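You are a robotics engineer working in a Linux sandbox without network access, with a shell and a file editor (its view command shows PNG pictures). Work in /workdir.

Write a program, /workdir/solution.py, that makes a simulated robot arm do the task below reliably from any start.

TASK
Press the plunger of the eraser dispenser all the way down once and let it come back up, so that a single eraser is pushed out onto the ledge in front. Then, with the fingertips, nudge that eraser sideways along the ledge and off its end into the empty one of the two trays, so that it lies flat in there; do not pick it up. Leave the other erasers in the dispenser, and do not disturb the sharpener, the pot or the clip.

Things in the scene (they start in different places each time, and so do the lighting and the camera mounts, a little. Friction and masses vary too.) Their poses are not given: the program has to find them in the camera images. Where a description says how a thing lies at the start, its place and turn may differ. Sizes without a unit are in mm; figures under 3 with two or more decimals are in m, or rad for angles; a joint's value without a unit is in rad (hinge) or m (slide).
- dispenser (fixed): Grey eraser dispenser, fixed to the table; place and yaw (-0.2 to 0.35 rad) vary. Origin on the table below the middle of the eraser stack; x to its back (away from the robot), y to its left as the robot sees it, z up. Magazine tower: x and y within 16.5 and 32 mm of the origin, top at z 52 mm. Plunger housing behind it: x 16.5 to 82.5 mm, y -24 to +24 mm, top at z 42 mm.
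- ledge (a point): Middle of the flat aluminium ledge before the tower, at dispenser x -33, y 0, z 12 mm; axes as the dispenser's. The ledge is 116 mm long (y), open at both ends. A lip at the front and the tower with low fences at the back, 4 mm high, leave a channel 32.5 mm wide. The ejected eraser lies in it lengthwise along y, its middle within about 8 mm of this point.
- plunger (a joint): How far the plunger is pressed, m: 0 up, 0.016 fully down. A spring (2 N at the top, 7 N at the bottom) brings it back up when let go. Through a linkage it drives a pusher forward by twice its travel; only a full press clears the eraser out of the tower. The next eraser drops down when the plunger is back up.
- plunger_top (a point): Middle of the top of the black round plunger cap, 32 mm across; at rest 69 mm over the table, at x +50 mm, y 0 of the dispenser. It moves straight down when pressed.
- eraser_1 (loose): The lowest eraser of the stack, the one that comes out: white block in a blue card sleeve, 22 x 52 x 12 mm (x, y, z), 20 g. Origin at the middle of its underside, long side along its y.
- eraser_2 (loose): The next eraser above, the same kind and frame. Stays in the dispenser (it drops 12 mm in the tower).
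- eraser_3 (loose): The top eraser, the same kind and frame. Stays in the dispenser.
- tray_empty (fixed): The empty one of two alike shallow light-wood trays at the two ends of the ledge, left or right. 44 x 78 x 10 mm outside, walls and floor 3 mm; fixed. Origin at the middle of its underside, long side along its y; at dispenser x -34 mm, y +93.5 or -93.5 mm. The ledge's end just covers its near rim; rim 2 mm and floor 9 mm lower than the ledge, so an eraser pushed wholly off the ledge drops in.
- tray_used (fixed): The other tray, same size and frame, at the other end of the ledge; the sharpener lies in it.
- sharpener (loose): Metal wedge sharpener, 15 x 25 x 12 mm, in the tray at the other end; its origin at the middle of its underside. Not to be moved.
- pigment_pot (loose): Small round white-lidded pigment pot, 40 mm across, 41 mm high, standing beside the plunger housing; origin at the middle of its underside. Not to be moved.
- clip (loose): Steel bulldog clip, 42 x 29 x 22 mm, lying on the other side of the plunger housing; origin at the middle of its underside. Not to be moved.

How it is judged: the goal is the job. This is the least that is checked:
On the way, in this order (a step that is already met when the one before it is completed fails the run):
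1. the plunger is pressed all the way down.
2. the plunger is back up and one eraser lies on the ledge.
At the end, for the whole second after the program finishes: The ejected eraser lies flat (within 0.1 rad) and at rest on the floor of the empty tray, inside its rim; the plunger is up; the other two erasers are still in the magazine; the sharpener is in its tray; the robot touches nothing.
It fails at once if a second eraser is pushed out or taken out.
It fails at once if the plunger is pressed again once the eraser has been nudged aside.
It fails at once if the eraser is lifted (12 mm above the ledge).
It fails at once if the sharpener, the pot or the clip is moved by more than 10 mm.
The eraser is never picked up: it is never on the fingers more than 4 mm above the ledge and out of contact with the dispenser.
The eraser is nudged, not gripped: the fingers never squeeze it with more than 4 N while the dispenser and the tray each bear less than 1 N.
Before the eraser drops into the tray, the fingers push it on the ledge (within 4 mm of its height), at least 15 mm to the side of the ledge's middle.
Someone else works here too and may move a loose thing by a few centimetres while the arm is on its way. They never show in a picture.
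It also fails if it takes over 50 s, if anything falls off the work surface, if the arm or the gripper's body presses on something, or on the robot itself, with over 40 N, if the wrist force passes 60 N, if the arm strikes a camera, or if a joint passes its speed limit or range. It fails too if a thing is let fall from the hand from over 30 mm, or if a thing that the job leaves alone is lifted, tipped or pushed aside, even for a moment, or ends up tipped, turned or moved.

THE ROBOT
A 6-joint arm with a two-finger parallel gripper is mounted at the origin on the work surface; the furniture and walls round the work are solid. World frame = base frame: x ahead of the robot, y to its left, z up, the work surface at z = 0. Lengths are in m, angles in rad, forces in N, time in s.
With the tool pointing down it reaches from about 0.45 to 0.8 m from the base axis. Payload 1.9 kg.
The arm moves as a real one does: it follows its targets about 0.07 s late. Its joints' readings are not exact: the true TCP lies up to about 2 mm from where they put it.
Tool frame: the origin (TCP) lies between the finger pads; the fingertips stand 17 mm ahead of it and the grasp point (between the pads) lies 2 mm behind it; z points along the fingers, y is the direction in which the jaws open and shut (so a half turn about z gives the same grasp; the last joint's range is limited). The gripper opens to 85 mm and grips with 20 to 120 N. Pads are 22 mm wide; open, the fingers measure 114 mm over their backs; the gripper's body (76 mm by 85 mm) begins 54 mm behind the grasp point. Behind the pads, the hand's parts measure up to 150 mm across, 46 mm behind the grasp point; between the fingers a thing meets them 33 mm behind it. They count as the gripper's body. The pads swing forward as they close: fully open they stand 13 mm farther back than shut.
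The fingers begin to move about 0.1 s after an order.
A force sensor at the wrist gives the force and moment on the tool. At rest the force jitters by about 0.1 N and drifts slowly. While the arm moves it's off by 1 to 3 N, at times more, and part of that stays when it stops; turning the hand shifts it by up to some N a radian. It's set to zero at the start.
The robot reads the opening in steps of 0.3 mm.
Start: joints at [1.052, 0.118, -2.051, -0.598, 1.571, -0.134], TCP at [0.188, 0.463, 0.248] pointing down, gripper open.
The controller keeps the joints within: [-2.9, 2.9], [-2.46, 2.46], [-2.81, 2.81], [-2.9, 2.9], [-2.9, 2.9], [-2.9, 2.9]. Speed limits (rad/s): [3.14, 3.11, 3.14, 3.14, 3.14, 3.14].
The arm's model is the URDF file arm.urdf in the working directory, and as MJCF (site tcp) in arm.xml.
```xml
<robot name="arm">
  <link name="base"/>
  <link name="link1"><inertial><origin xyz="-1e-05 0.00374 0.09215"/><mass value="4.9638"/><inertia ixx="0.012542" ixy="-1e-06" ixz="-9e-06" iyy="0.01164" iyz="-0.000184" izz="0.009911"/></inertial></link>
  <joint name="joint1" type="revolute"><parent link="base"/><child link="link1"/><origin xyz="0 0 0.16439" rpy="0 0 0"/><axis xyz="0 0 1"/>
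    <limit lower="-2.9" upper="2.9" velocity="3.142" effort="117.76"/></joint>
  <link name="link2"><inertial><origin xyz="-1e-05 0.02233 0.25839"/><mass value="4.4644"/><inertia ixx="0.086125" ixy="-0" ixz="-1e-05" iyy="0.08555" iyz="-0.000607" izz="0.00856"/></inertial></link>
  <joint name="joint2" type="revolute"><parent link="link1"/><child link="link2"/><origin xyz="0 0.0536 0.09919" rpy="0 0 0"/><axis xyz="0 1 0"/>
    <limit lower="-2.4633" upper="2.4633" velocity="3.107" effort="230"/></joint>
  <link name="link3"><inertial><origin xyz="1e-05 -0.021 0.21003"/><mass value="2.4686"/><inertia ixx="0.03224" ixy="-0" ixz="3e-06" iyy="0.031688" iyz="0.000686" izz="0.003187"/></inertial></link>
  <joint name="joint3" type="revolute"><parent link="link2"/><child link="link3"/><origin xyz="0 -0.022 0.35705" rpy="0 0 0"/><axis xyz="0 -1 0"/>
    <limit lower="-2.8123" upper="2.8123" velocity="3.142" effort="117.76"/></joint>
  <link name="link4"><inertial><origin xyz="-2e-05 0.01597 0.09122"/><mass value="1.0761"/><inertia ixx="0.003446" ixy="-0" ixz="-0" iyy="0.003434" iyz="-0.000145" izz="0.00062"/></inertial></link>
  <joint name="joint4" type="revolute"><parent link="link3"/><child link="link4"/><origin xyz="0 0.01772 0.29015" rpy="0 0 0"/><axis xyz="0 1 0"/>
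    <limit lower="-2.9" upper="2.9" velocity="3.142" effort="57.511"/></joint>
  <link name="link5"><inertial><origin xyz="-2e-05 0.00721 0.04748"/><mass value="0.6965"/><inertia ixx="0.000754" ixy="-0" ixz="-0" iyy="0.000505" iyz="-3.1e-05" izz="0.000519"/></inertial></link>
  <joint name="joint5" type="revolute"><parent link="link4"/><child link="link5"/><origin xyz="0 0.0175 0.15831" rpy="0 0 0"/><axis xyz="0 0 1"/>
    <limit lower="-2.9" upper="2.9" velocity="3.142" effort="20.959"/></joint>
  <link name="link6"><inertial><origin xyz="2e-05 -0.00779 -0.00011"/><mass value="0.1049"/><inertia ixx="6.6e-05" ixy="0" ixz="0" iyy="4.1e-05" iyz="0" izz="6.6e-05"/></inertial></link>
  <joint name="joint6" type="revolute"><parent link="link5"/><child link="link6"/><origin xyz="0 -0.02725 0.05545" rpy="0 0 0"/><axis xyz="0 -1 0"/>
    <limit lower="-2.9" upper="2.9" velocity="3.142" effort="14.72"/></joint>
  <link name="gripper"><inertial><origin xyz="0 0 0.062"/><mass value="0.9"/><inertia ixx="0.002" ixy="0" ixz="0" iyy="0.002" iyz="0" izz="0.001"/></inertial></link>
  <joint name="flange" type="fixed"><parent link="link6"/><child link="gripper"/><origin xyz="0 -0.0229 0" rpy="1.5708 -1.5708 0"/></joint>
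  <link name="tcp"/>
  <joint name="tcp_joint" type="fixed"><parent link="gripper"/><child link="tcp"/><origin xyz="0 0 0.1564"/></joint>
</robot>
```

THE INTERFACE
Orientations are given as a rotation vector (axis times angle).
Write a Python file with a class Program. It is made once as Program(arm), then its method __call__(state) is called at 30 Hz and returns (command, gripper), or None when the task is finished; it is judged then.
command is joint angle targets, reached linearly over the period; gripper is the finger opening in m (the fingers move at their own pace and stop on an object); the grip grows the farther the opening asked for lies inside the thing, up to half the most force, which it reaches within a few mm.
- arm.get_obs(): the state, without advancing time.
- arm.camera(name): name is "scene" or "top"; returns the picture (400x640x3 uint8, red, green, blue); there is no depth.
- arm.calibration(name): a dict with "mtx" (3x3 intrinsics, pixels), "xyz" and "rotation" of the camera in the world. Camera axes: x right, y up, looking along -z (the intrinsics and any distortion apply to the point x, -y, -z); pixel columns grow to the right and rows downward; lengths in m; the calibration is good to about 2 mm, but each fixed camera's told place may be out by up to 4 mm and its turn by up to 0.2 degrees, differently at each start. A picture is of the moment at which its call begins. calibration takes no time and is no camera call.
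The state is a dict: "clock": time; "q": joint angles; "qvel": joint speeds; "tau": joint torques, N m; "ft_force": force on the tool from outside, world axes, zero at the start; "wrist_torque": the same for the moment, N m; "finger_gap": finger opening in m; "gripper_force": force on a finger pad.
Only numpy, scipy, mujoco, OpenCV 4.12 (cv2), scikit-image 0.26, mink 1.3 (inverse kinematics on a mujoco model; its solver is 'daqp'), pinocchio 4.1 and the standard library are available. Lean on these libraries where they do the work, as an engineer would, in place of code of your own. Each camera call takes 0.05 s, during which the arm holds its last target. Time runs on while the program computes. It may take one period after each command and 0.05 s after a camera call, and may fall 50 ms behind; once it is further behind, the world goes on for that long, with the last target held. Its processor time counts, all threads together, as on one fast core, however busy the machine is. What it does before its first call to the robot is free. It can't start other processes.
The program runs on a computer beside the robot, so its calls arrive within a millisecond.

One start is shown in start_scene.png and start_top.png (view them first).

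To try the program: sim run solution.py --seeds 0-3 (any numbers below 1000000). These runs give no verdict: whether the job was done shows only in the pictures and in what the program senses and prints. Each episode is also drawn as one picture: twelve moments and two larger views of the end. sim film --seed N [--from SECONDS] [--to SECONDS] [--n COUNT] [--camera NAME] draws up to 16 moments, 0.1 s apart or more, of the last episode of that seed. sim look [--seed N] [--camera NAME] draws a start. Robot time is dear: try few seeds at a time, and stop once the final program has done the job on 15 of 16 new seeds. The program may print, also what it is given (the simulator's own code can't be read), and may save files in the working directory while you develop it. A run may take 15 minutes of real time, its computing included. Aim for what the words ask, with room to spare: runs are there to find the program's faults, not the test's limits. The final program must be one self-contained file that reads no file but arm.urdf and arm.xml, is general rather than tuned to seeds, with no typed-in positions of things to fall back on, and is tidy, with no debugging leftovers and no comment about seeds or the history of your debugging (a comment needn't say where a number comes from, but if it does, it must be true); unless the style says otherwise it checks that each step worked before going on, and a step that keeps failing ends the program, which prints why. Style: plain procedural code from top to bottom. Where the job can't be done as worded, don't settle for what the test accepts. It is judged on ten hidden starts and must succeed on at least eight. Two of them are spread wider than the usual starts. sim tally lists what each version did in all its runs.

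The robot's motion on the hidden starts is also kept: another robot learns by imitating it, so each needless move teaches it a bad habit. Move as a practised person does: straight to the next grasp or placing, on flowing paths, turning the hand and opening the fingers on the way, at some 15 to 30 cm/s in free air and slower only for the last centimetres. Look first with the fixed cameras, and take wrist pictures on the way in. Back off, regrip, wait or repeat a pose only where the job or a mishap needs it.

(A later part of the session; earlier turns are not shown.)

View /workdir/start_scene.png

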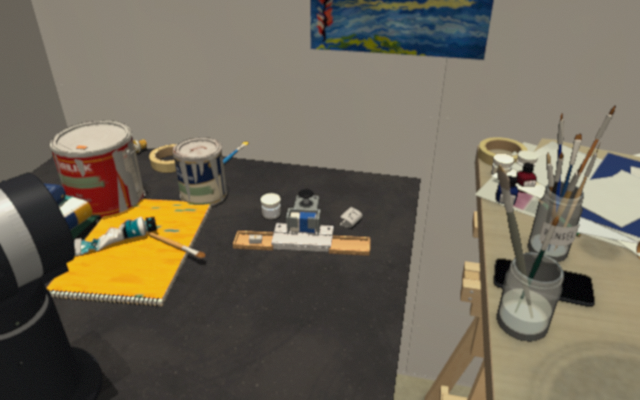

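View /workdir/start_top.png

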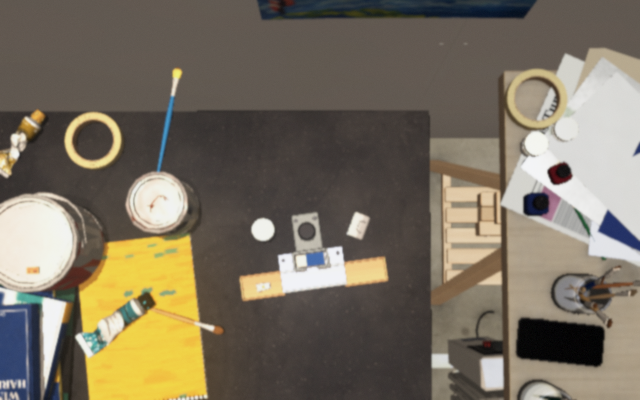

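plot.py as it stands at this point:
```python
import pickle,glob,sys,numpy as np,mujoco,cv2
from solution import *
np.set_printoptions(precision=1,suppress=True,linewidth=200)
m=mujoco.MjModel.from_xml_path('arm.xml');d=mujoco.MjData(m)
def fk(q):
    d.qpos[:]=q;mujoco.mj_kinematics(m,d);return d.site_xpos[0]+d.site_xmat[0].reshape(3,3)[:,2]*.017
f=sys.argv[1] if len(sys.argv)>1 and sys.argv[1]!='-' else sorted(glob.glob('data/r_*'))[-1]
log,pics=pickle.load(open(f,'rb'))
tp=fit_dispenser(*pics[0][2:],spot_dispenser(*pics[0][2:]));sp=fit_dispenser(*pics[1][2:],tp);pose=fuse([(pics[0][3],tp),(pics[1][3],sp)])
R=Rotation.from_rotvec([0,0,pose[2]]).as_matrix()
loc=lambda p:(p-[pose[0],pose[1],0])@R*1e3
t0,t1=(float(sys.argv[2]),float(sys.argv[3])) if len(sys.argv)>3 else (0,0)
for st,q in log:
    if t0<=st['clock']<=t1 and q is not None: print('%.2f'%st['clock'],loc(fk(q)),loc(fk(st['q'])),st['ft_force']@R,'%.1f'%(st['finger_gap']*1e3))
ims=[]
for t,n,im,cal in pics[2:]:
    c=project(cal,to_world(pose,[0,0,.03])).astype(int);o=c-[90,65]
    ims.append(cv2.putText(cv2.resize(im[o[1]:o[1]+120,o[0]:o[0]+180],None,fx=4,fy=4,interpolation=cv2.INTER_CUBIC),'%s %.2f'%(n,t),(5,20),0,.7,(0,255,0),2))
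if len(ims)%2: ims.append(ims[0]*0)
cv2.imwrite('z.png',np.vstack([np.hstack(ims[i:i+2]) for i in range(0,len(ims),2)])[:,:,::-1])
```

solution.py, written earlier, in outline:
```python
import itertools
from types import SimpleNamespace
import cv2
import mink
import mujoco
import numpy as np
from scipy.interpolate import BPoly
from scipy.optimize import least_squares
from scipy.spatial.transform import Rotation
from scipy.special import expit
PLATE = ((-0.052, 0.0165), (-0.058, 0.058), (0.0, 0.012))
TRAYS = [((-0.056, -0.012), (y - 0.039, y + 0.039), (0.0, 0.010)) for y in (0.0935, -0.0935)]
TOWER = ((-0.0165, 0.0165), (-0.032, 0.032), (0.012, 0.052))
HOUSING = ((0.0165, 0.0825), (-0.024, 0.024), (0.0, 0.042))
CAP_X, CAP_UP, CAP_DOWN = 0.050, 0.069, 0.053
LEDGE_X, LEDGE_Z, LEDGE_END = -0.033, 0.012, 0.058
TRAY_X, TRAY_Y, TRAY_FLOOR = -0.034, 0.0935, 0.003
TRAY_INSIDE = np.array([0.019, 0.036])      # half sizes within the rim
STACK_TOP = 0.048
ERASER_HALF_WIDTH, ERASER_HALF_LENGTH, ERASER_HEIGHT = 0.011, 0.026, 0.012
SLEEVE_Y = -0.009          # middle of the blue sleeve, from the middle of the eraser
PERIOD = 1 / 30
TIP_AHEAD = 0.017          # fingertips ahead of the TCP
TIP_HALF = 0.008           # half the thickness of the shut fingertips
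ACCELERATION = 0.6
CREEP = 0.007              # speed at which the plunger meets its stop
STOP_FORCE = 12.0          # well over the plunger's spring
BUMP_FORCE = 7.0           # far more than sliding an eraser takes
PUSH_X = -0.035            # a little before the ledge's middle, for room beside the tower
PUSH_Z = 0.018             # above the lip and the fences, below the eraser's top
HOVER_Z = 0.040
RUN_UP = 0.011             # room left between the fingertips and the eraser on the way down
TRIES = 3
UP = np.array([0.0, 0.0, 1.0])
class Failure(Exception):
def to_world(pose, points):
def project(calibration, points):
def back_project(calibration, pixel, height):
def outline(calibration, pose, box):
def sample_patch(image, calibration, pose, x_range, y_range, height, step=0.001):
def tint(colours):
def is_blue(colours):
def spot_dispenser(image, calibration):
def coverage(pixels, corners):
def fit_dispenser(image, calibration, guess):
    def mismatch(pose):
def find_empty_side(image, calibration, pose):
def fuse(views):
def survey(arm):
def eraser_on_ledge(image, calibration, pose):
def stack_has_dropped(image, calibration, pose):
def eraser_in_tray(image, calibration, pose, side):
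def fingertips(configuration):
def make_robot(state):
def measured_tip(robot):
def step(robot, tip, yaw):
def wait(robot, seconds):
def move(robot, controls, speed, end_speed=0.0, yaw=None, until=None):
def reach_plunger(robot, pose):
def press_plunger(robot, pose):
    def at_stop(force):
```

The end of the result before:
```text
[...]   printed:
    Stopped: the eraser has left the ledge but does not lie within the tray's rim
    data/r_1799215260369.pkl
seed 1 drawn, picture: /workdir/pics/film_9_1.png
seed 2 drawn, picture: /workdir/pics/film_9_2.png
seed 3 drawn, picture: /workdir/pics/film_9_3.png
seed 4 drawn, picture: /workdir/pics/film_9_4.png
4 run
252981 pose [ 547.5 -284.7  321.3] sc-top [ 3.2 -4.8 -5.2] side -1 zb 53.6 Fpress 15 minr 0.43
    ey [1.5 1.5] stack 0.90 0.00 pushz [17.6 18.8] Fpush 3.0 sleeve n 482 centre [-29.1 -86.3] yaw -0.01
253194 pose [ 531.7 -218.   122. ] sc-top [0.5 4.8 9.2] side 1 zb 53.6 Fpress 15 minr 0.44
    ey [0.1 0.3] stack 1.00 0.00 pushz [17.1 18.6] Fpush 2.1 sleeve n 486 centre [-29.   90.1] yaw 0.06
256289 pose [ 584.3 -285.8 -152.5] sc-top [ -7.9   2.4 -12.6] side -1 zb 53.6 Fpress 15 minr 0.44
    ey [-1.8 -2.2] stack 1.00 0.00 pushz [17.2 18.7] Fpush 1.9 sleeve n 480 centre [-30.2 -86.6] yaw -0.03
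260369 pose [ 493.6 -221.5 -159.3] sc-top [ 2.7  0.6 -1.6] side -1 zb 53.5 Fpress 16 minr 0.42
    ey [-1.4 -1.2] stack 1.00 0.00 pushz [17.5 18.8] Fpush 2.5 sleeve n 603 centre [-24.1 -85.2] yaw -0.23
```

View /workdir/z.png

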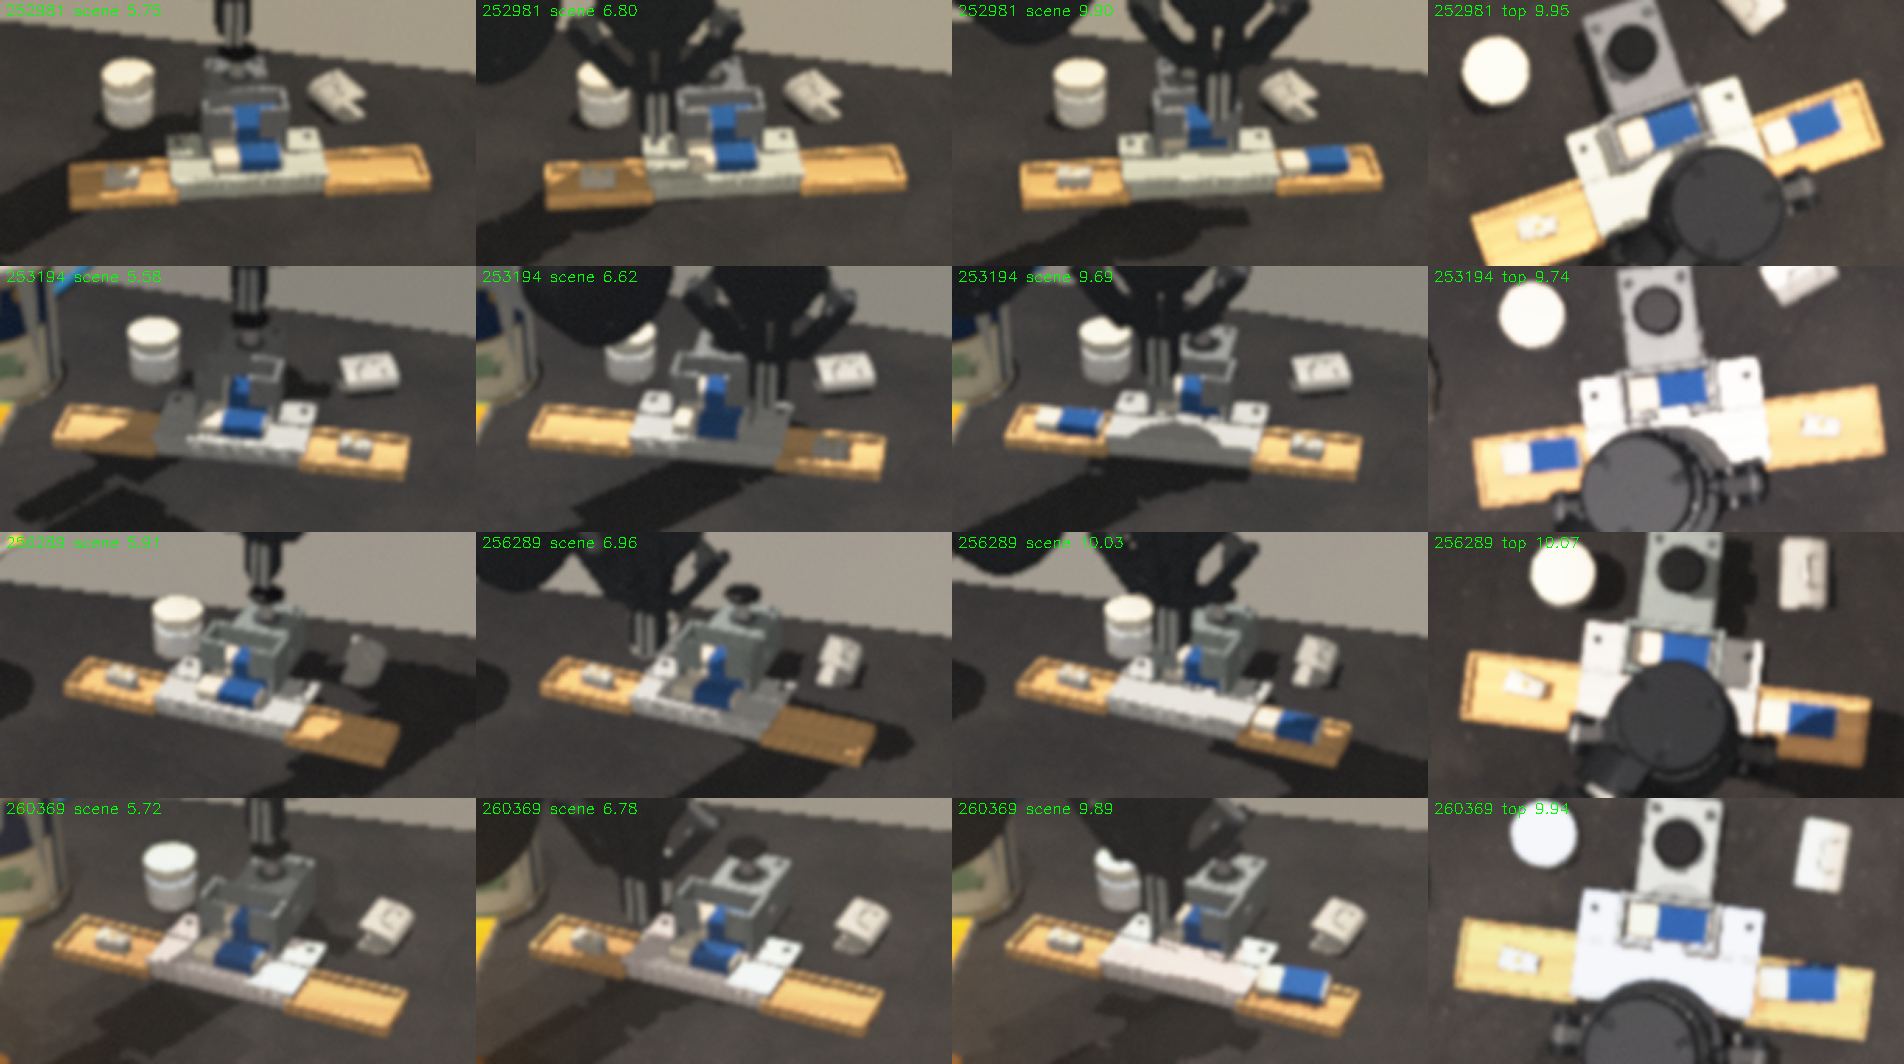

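```bash
cd /workdir; sim film --seed 4 --from 7.2 --to 9.4 --n 12; cat > wr.py <<'E'
import pickle,glob,sys,numpy as np,mujoco,cv2
from solution import *
m=mujoco.MjModel.from_xml_path('arm.xml');d=mujoco.MjData(m)
ims=[]
for f in sorted(glob.glob('data/r_*')):
    log,pics=pickle.load(open(f,'rb'))
    t,n,im,cal=pics[-1]
    d.qpos[:]=log[-1][0]['q'];mujoco.mj_kinematics(m,d)
    p=d.site_xpos[0];z=d.site_xmat[0].reshape(3,3)[:,2]
    c=project(cal,p-z*.25);o=c.astype(int)-50
    k=6
    v=cv2.resize(np.uint8(np.clip(im[o[1]:o[1]+100,o[0]:o[0]+100]*2.2,0,255)),None,fx=k,fy=k,interpolation=cv2.INTER_CUBIC)
    for h in (0,.1,.2,.25,.3): cv2.circle(v,tuple(np.int32((project(cal,p-z*h)-o+.5)*k)),2,(0,255,0),-1)
    ims.append(v)
ims.append(ims[0]*0)
cv2.imwrite('z.png',np.vstack([np.hstack(ims[:3]),np.hstack(ims[3:6])])[:,:,::-1])
E
python wr.py
```

View /workdir/z.png

```text
picture: /workdir/pics/part_0_4.png
```

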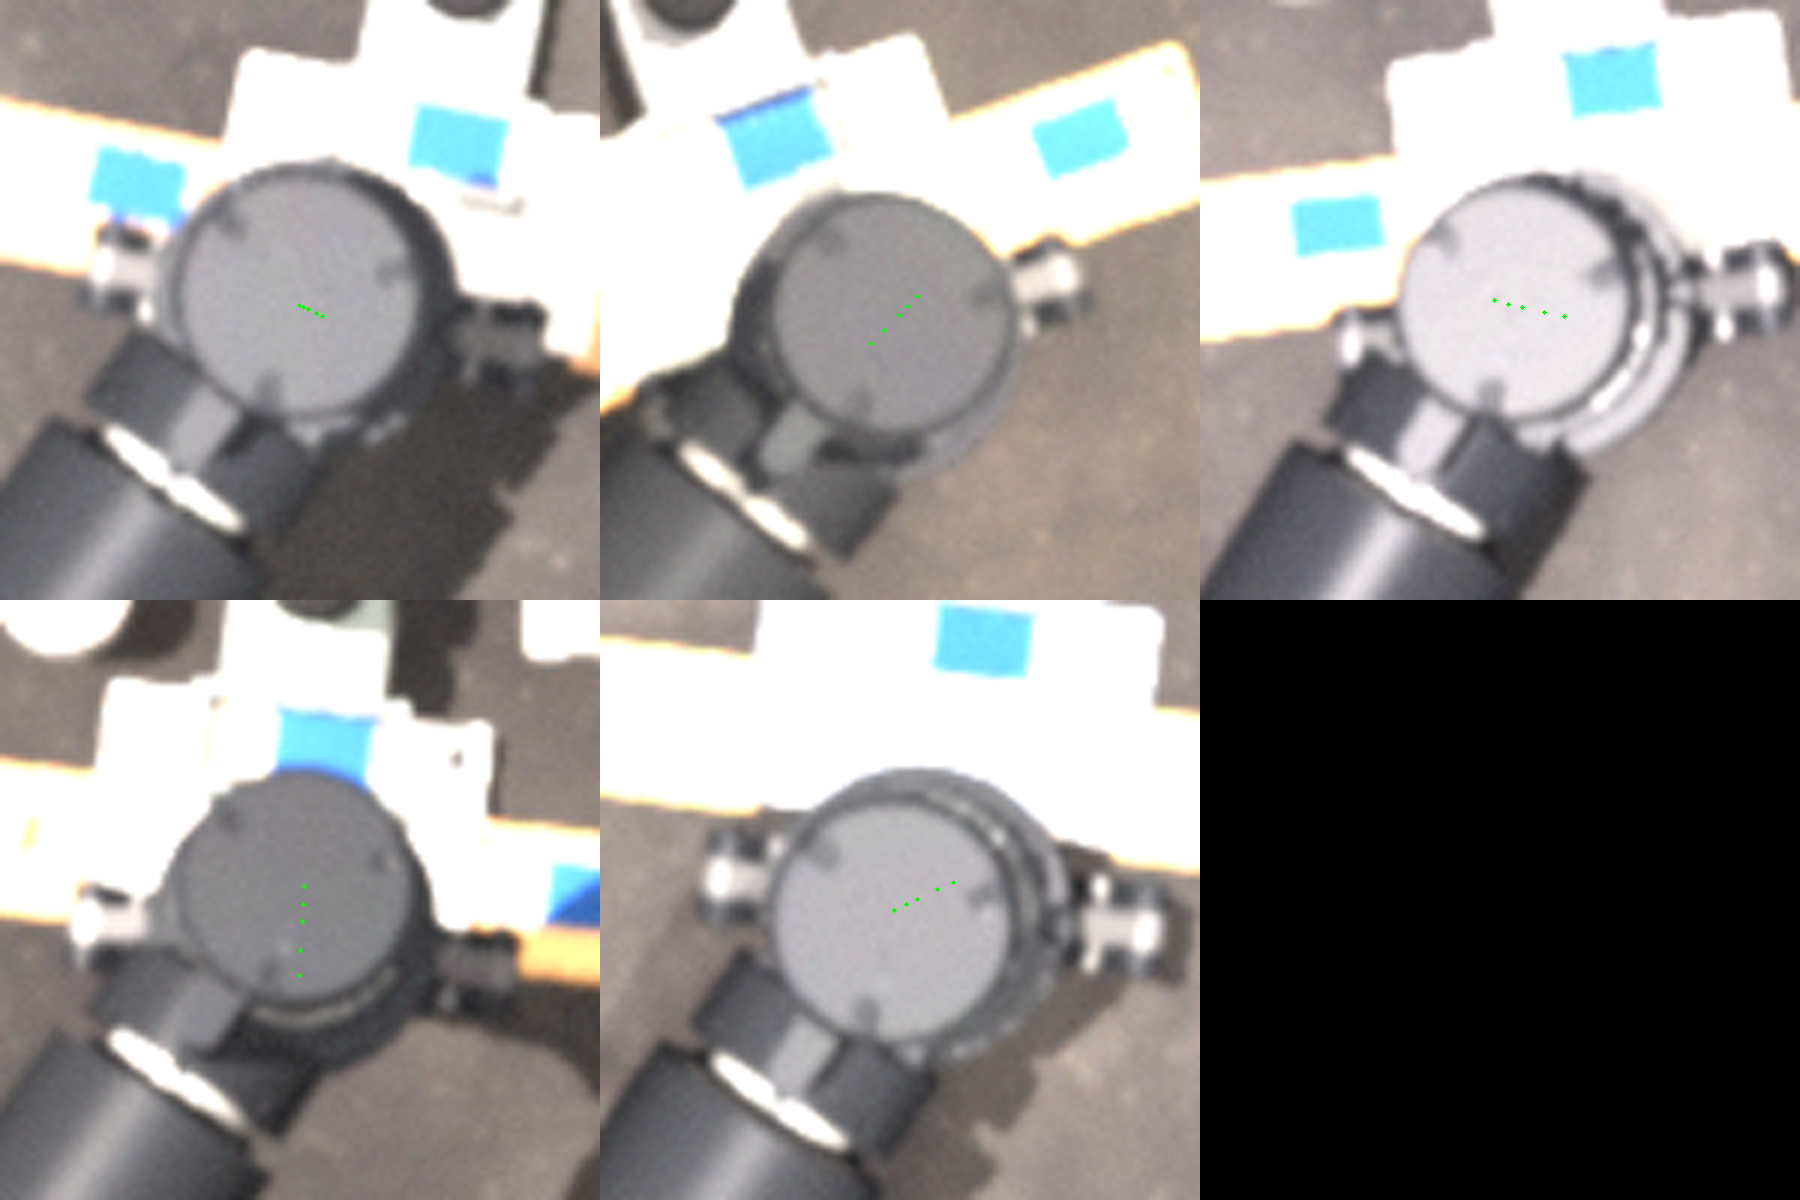

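View /workdir/pics/part_0_4.png

```bash
cd /workdir; python plot.py - 7.2 9.2
```

View /workdir/z.png

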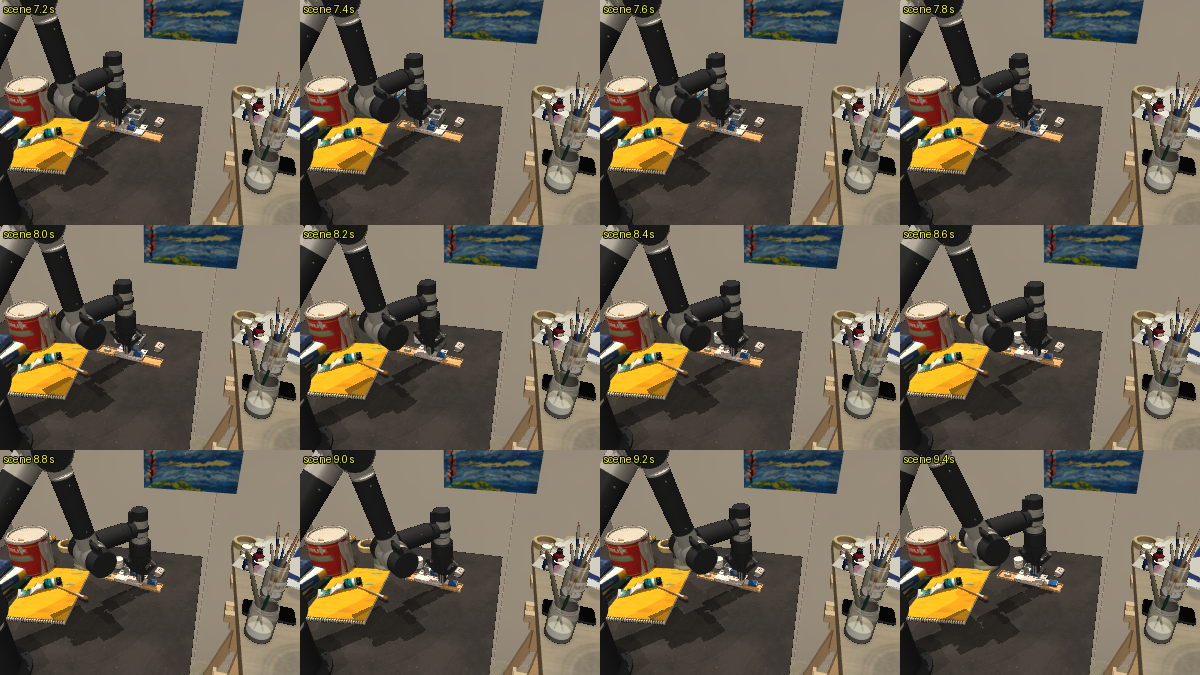

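```text
7.22 [-35.   40.7  20.3] [-35.3  43.3  23.5] [-0.1  0.4 -0.1] 0.0
7.26 [-35.   39.   20.1] [-35.6  43.4  21.6] [-0.1  0.8  0.1] 0.0
7.29 [-35.   37.6  20.1] [-36.1  43.5  19.9] [0.6 1.2 0. ] 0.0
7.33 [-35.   36.6  20.1] [-36.6  43.1  18.7] [ 0.6  1.4 -0.1] 0.0
7.36 [-35.   35.6  20.1] [-37.   42.2  18.1] [-0.1  0.9 -0.6] 0.0
7.39 [-35.   34.6  20.1] [-36.9  40.9  18.2] [-0.2  0.6 -0.1] 0.0
7.42 [-35.   33.6  20.1] [-36.6  39.5  18.5] [-0.1  1.  -0.2] 0.0
7.46 [-35.   32.6  20.1] [-36.1  38.1  18.9] [-0.1  1.   0.3] 0.0
7.49 [-35.   31.6  20.1] [-35.7  36.7  19.2] [-0.2  0.6  0.4] 0.0
7.53 [-35.   30.6  20.1] [-35.3  35.3  19.6] [0.2 0.7 0.3] 0.0
7.56 [-35.   29.3  20.1] [-35.   33.9  19.9] [0.1 0.9 0.3] 0.0
7.59 [-35.   27.3  20. ] [-34.7  32.5  20.2] [-0.4  0.6  0.4] 0.0
7.62 [-35.  25.  20.] [-34.6  31.2  20.3] [0.2 1.8 0.3] 0.0
7.66 [-35.   22.7  19.9] [-34.6  29.6  20.3] [0.1 1.9 0.3] 0.0
7.69 [-35.   20.4  19.9] [-34.7  27.6  20.3] [0.2 1.5 0.5] -0.0
7.72 [-35.   18.1  19.9] [-34.7  25.3  20.4] [0.2 1.  0.1] 0.0
7.76 [-35.   15.7  19.8] [-34.6  22.8  20.5] [0.4 0.6 0. ] 0.0
7.79 [-35.   13.4  19.8] [-34.5  20.2  20.7] [0.7 0.6 0.1] 0.0
7.83 [-35.   11.1  19.7] [-34.4  17.6  20.9] [0.3 0.5 0. ] 0.0
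7.86 [-35.    8.8  19.7] [-34.4  15.1  21. ] [0.3 1.1 0.3] 0.0
7.89 [-35.    6.5  19.7] [-34.4  12.7  20.9] [0.6 1.4 0.3] -0.0
7.92 [-35.    4.1  19.6] [-34.5  10.3  20.8] [-0.   1.7  0.1] -0.0
7.96 [-35.    1.8  19.6] [-34.5   8.   20.6] [-0.4  1.8  0.4] -0.0
7.99 [-35.   -0.5  19.6] [-34.6   5.6  20.4] [-0.3  1.8  0. ] -0.0
8.03 [-35.   -2.8  19.5] [-34.7   3.3  20.2] [-0.2  1.2  0.6] -0.0
8.06 [-35.   -5.1  19.5] [-34.8   1.1  20.1] [0.3 0.9 0.3] -0.0
8.09 [-35.   -7.4  19.4] [-34.8  -1.2  19.9] [-0.1  0.4 -0.3] -0.0
8.12 [-35.   -9.8  19.4] [-34.9  -3.5  19.8] [0.2 0.8 0.1] -0.0
8.16 [-35.  -12.1  19.4] [-34.9  -5.8  19.7] [0.4 0.3 0.4] -0.0
8.19 [-35.  -14.4  19.3] [-34.9  -8.1  19.6] [0.  0.3 0.3] -0.0
8.22 [-35.  -16.7  19.3] [-34.9 -10.4  19.6] [0.3 1.1 0.5] -0.0
8.26 [-35.  -19.   19.2] [-34.9 -12.7  19.5] [0.2 1.5 0.7] -0.0
8.29 [-35.  -21.4  19.2] [-34.9 -15.   19.4] [0.  1.3 0.6] -0.0
8.32 [-35.  -23.7  19.2] [-35.  -17.4  19.4] [-0.   1.5  0.3] -0.0
8.36 [-35.  -26.   19.1] [-35.  -19.7  19.3] [-0.3  1.7  0.4] -0.0
8.39 [-35.  -28.3  19.1] [-35.  -22.   19.3] [-0.8  1.4  0.1] -0.0
8.43 [-35.  -30.6  19.1] [-35.  -24.3  19.2] [-0.9  1.   0.3] -0.0
8.46 [-35.  -32.9  19. ] [-35.  -26.6  19.2] [-0.7  1.4  0.5] -0.0
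8.49 [-35.  -35.3  19. ] [-35.  -28.9  19.1] [-0.6  1.5  0.4] -0.0
8.53 [-35.  -37.6  18.9] [-35.  -31.2  19.1] [-0.9  0.7 -0. ] -0.0
8.56 [-35.  -39.9  18.9] [-35.  -33.5  19. ] [-0.7  0.9  0. ] -0.0
8.59 [-35.  -42.2  18.9] [-35.  -35.8  19. ] [-0.3  0.6 -0.1] -0.0
8.62 [-35.  -44.5  18.8] [-35.  -38.2  18.9] [-0.3  0.5  0. ] -0.0
8.66 [-35.  -46.9  18.8] [-35.  -40.5  18.9] [0.3 0.7 0.2] -0.0
8.69 [-35.  -49.2  18.7] [-35.  -42.8  18.8] [ 0.3  1.  -0.2] -0.0
8.72 [-35.  -51.5  18.7] [-35.  -45.1  18.8] [-0.1  1.2  0. ] -0.0
8.76 [-35.  -53.8  18.7] [-35.  -47.4  18.7] [ 0.   1.3 -0.3] -0.0
8.79 [-35.  -56.   18.6] [-35.  -49.8  18.7] [0.1 1.1 0.2] -0.0
8.82 [-35.  -57.7  18.6] [-35.  -52.1  18.7] [ 0.1  1.2 -0.1] -0.0
8.86 [-35.  -58.7  18.6] [-35.  -54.4  18.6] [-0.3  0.7 -0. ] -0.0
8.89 [-35.  -59.   18.6] [-35.  -56.5  18.6] [0.1 0.8 0.2] 0.0
8.93 [-35.  -58.9  18.9] [-35.  -58.2  18.6] [0.  0.6 0.2] 0.0
8.96 [-35.  -58.7  19.9] [-34.9 -59.2  18.7] [0.4 0.4 0.1] 0.0
8.99 [-35.  -58.2  21.6] [-35.  -59.6  18.7] [0.2 0.3 0.4] 0.0
9.03 [-35.2 -57.5  23.9] [-35.3 -59.5  18.4] [ 0.1  1.1 -0.2] 0.0
9.06 [-35.4 -56.6  26.8] [-35.6 -59.3  18.3] [-0.2  0.8 -0.6] 0.0
9.09 [-35.8 -55.3  30.4] [-35.8 -59.2  19.3] [ 0.1  0.4 -0.5] 0.0
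9.12 [-36.4 -53.6  34.5] [-35.9 -59.1  21.5] [ 0.2 -0.2 -0.3] 0.0
9.16 [-37.5 -51.4  39.1] [-36.1 -58.7  24.7] [ 0.1  0.2 -0.2] 0.0
9.19 [-38.9 -48.6  44.1] [-36.4 -57.7  28.7] [-0.4  0.3 -0.3] 0.0
```

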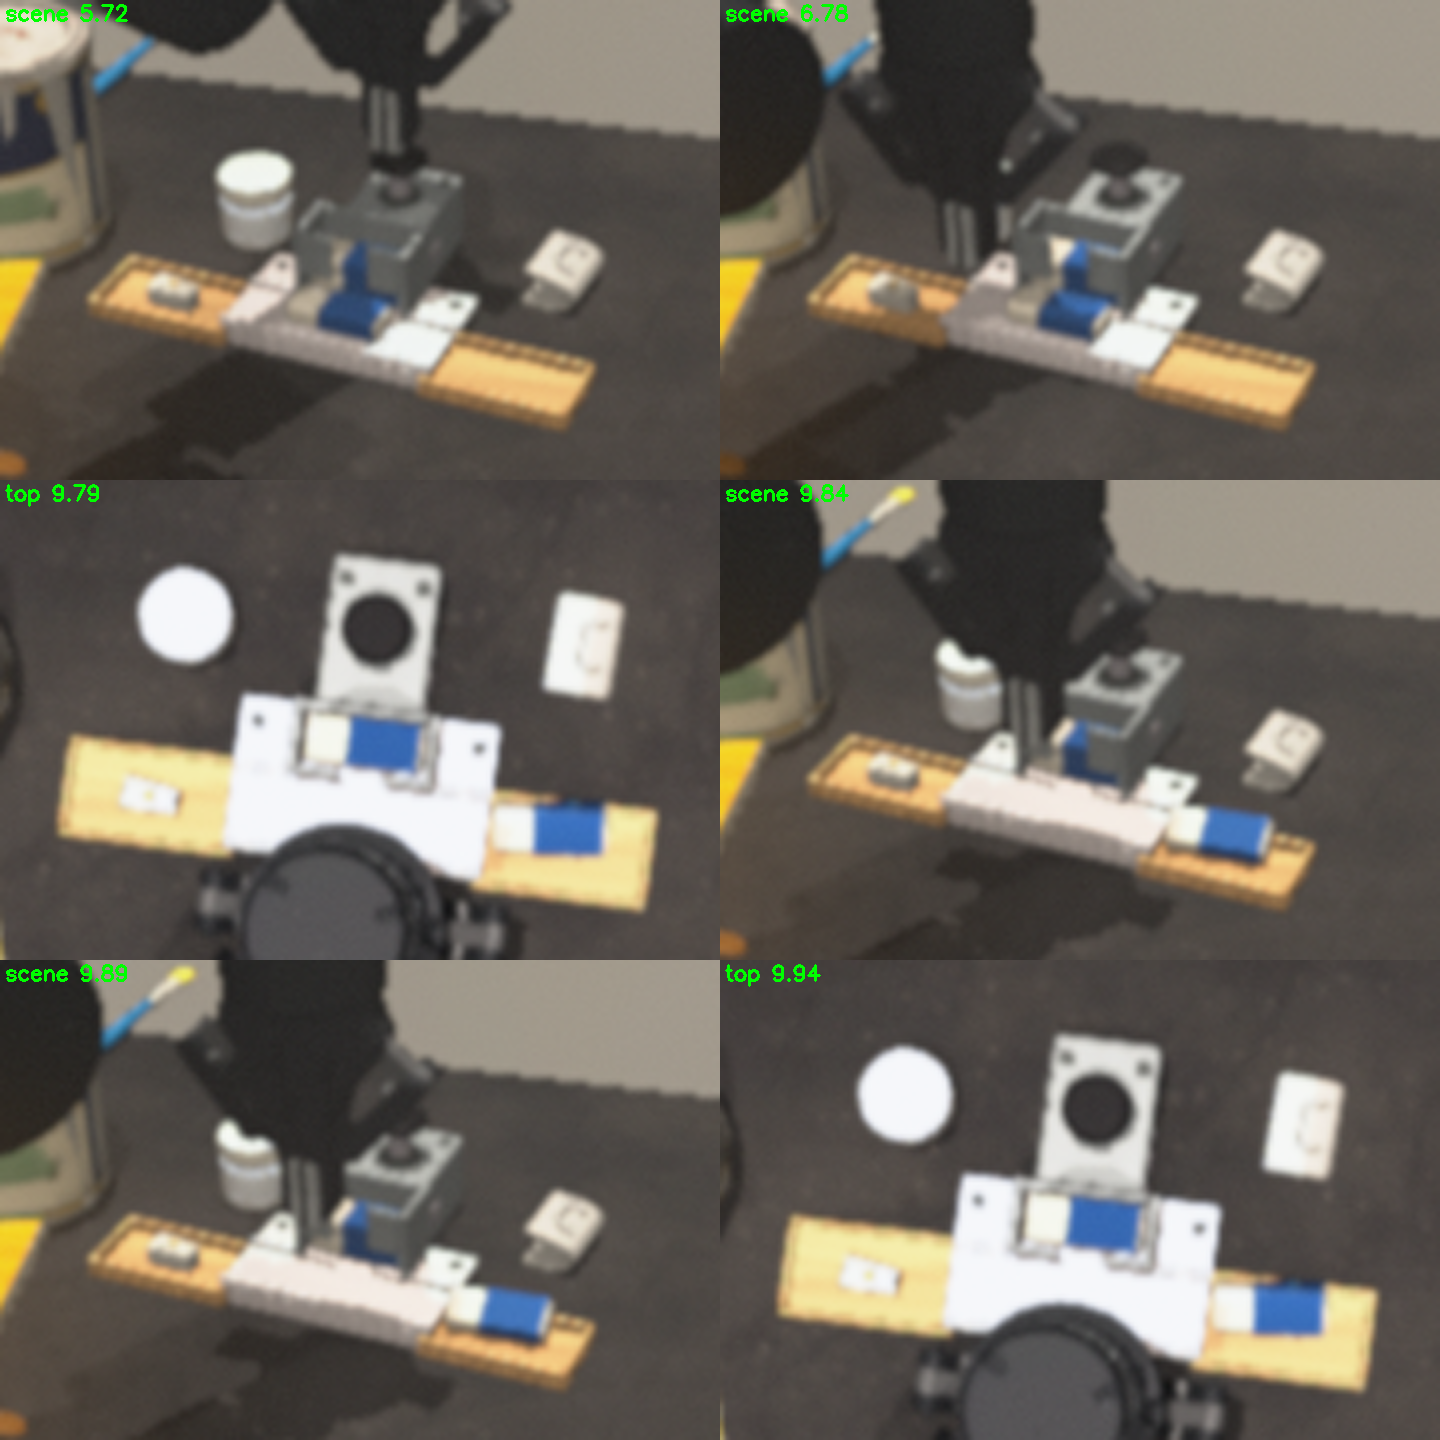

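```bash
cd /workdir; cat > wr.py <<'E'
import pickle,glob,sys,numpy as np,mujoco,cv2
from solution import *
np.set_printoptions(precision=2,suppress=True,linewidth=200)
m=mujoco.MjModel.from_xml_path('arm.xml');d=mujoco.MjData(m)
ang=np.linspace(0,2*np.pi,72,endpoint=False);rays=np.c_[np.cos(ang),np.sin(ang)]
grid=np.array(list(itertools.product(range(-8,9),repeat=2)))
def find(im,cal,w,R):
    grey=im.mean(2).astype('f4');c=project(cal,w);r=R*cal['mtx'][0,0]/(cal['xyz'][2]-w[2])
    for sp in(1,.12):
        cs=c+sp*grid
        a,b=(cv2.remap(grey,np.float32(cs[:,None]+(r+e)*rays),None,cv2.INTER_LINEAR) for e in(-.8,.8))
        s=np.sqrt(np.clip(a-b,0,None)).mean(1);c=cs[s.argmax()]
    return c,s.max()
ims=[]
for f in sorted(glob.glob('data/r_*')):
    log,pics=pickle.load(open(f,'rb'))
    t,n,im,cal=pics[-1]
    d.qpos[:]=log[-1][0]['q'];mujoco.mj_kinematics(m,d)
    p=d.site_xpos[0];z=d.site_xmat[0].reshape(3,3)[:,2]
    w=p-z*.29
    Rs=np.arange(.024,.029,.0005);res=[find(im,cal,w,R) for R in Rs];i=np.argmax([r[1] for r in res])
    print(np.array([r[1] for r in res]),Rs[i],(back_project(cal,res[i][0],w[2])-w)*1e3)
    t,n,im,cal=pics[-2]
    c=project(cal,w);o=c.astype(int)-25;k=12
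    v=cv2.resize(np.uint8(np.clip(im[o[1]:o[1]+50,o[0]:o[0]+50]*2.,0,255)),None,fx=k,fy=k,interpolation=cv2.INTER_CUBIC)
    for h,col in ((.28,(255,0,0)),(.29,(0,255,0)),(.3,(0,0,255))): cv2.polylines(v,[np.int32((project(cal,p-z*h+np.c_[rays*.0265,0*ang])-o+.5)*k)],True,col)
    ims.append(v)
ims.append(ims[0]*0)
cv2.imwrite('z.png',np.vstack([np.hstack(ims[:3]),np.hstack(ims[3:6])])[:,:,::-1])
E
python wr.py
```

View /workdir/z.png

```text
[3.54 3.87 3.99 3.82 3.4  2.93 2.7  2.42 2.28 2.28 2.44] 0.025 [ 2.11 -0.14 -0.  ]
[2.71 2.63 2.41 2.08 2.15 2.18 2.12 2.11 2.08 2.08 2.02] 0.024 [-4.26  6.13  0.  ]
[4.3  4.41 4.2  3.93 3.57 3.1  3.19 3.13 2.95 2.92 2.89] 0.0245 [-0.85 -3.98  0.  ]
[2.48 2.31 1.99 1.9  1.89 1.88 1.83 1.93 1.93 1.88 1.82] 0.024 [-0.29  1.19 -0.  ]
[3.86 4.22 4.37 4.21 3.64 2.79 2.48 2.51 2.43 2.31 2.19] 0.025 [-2.85  1.06  0.  ]
```

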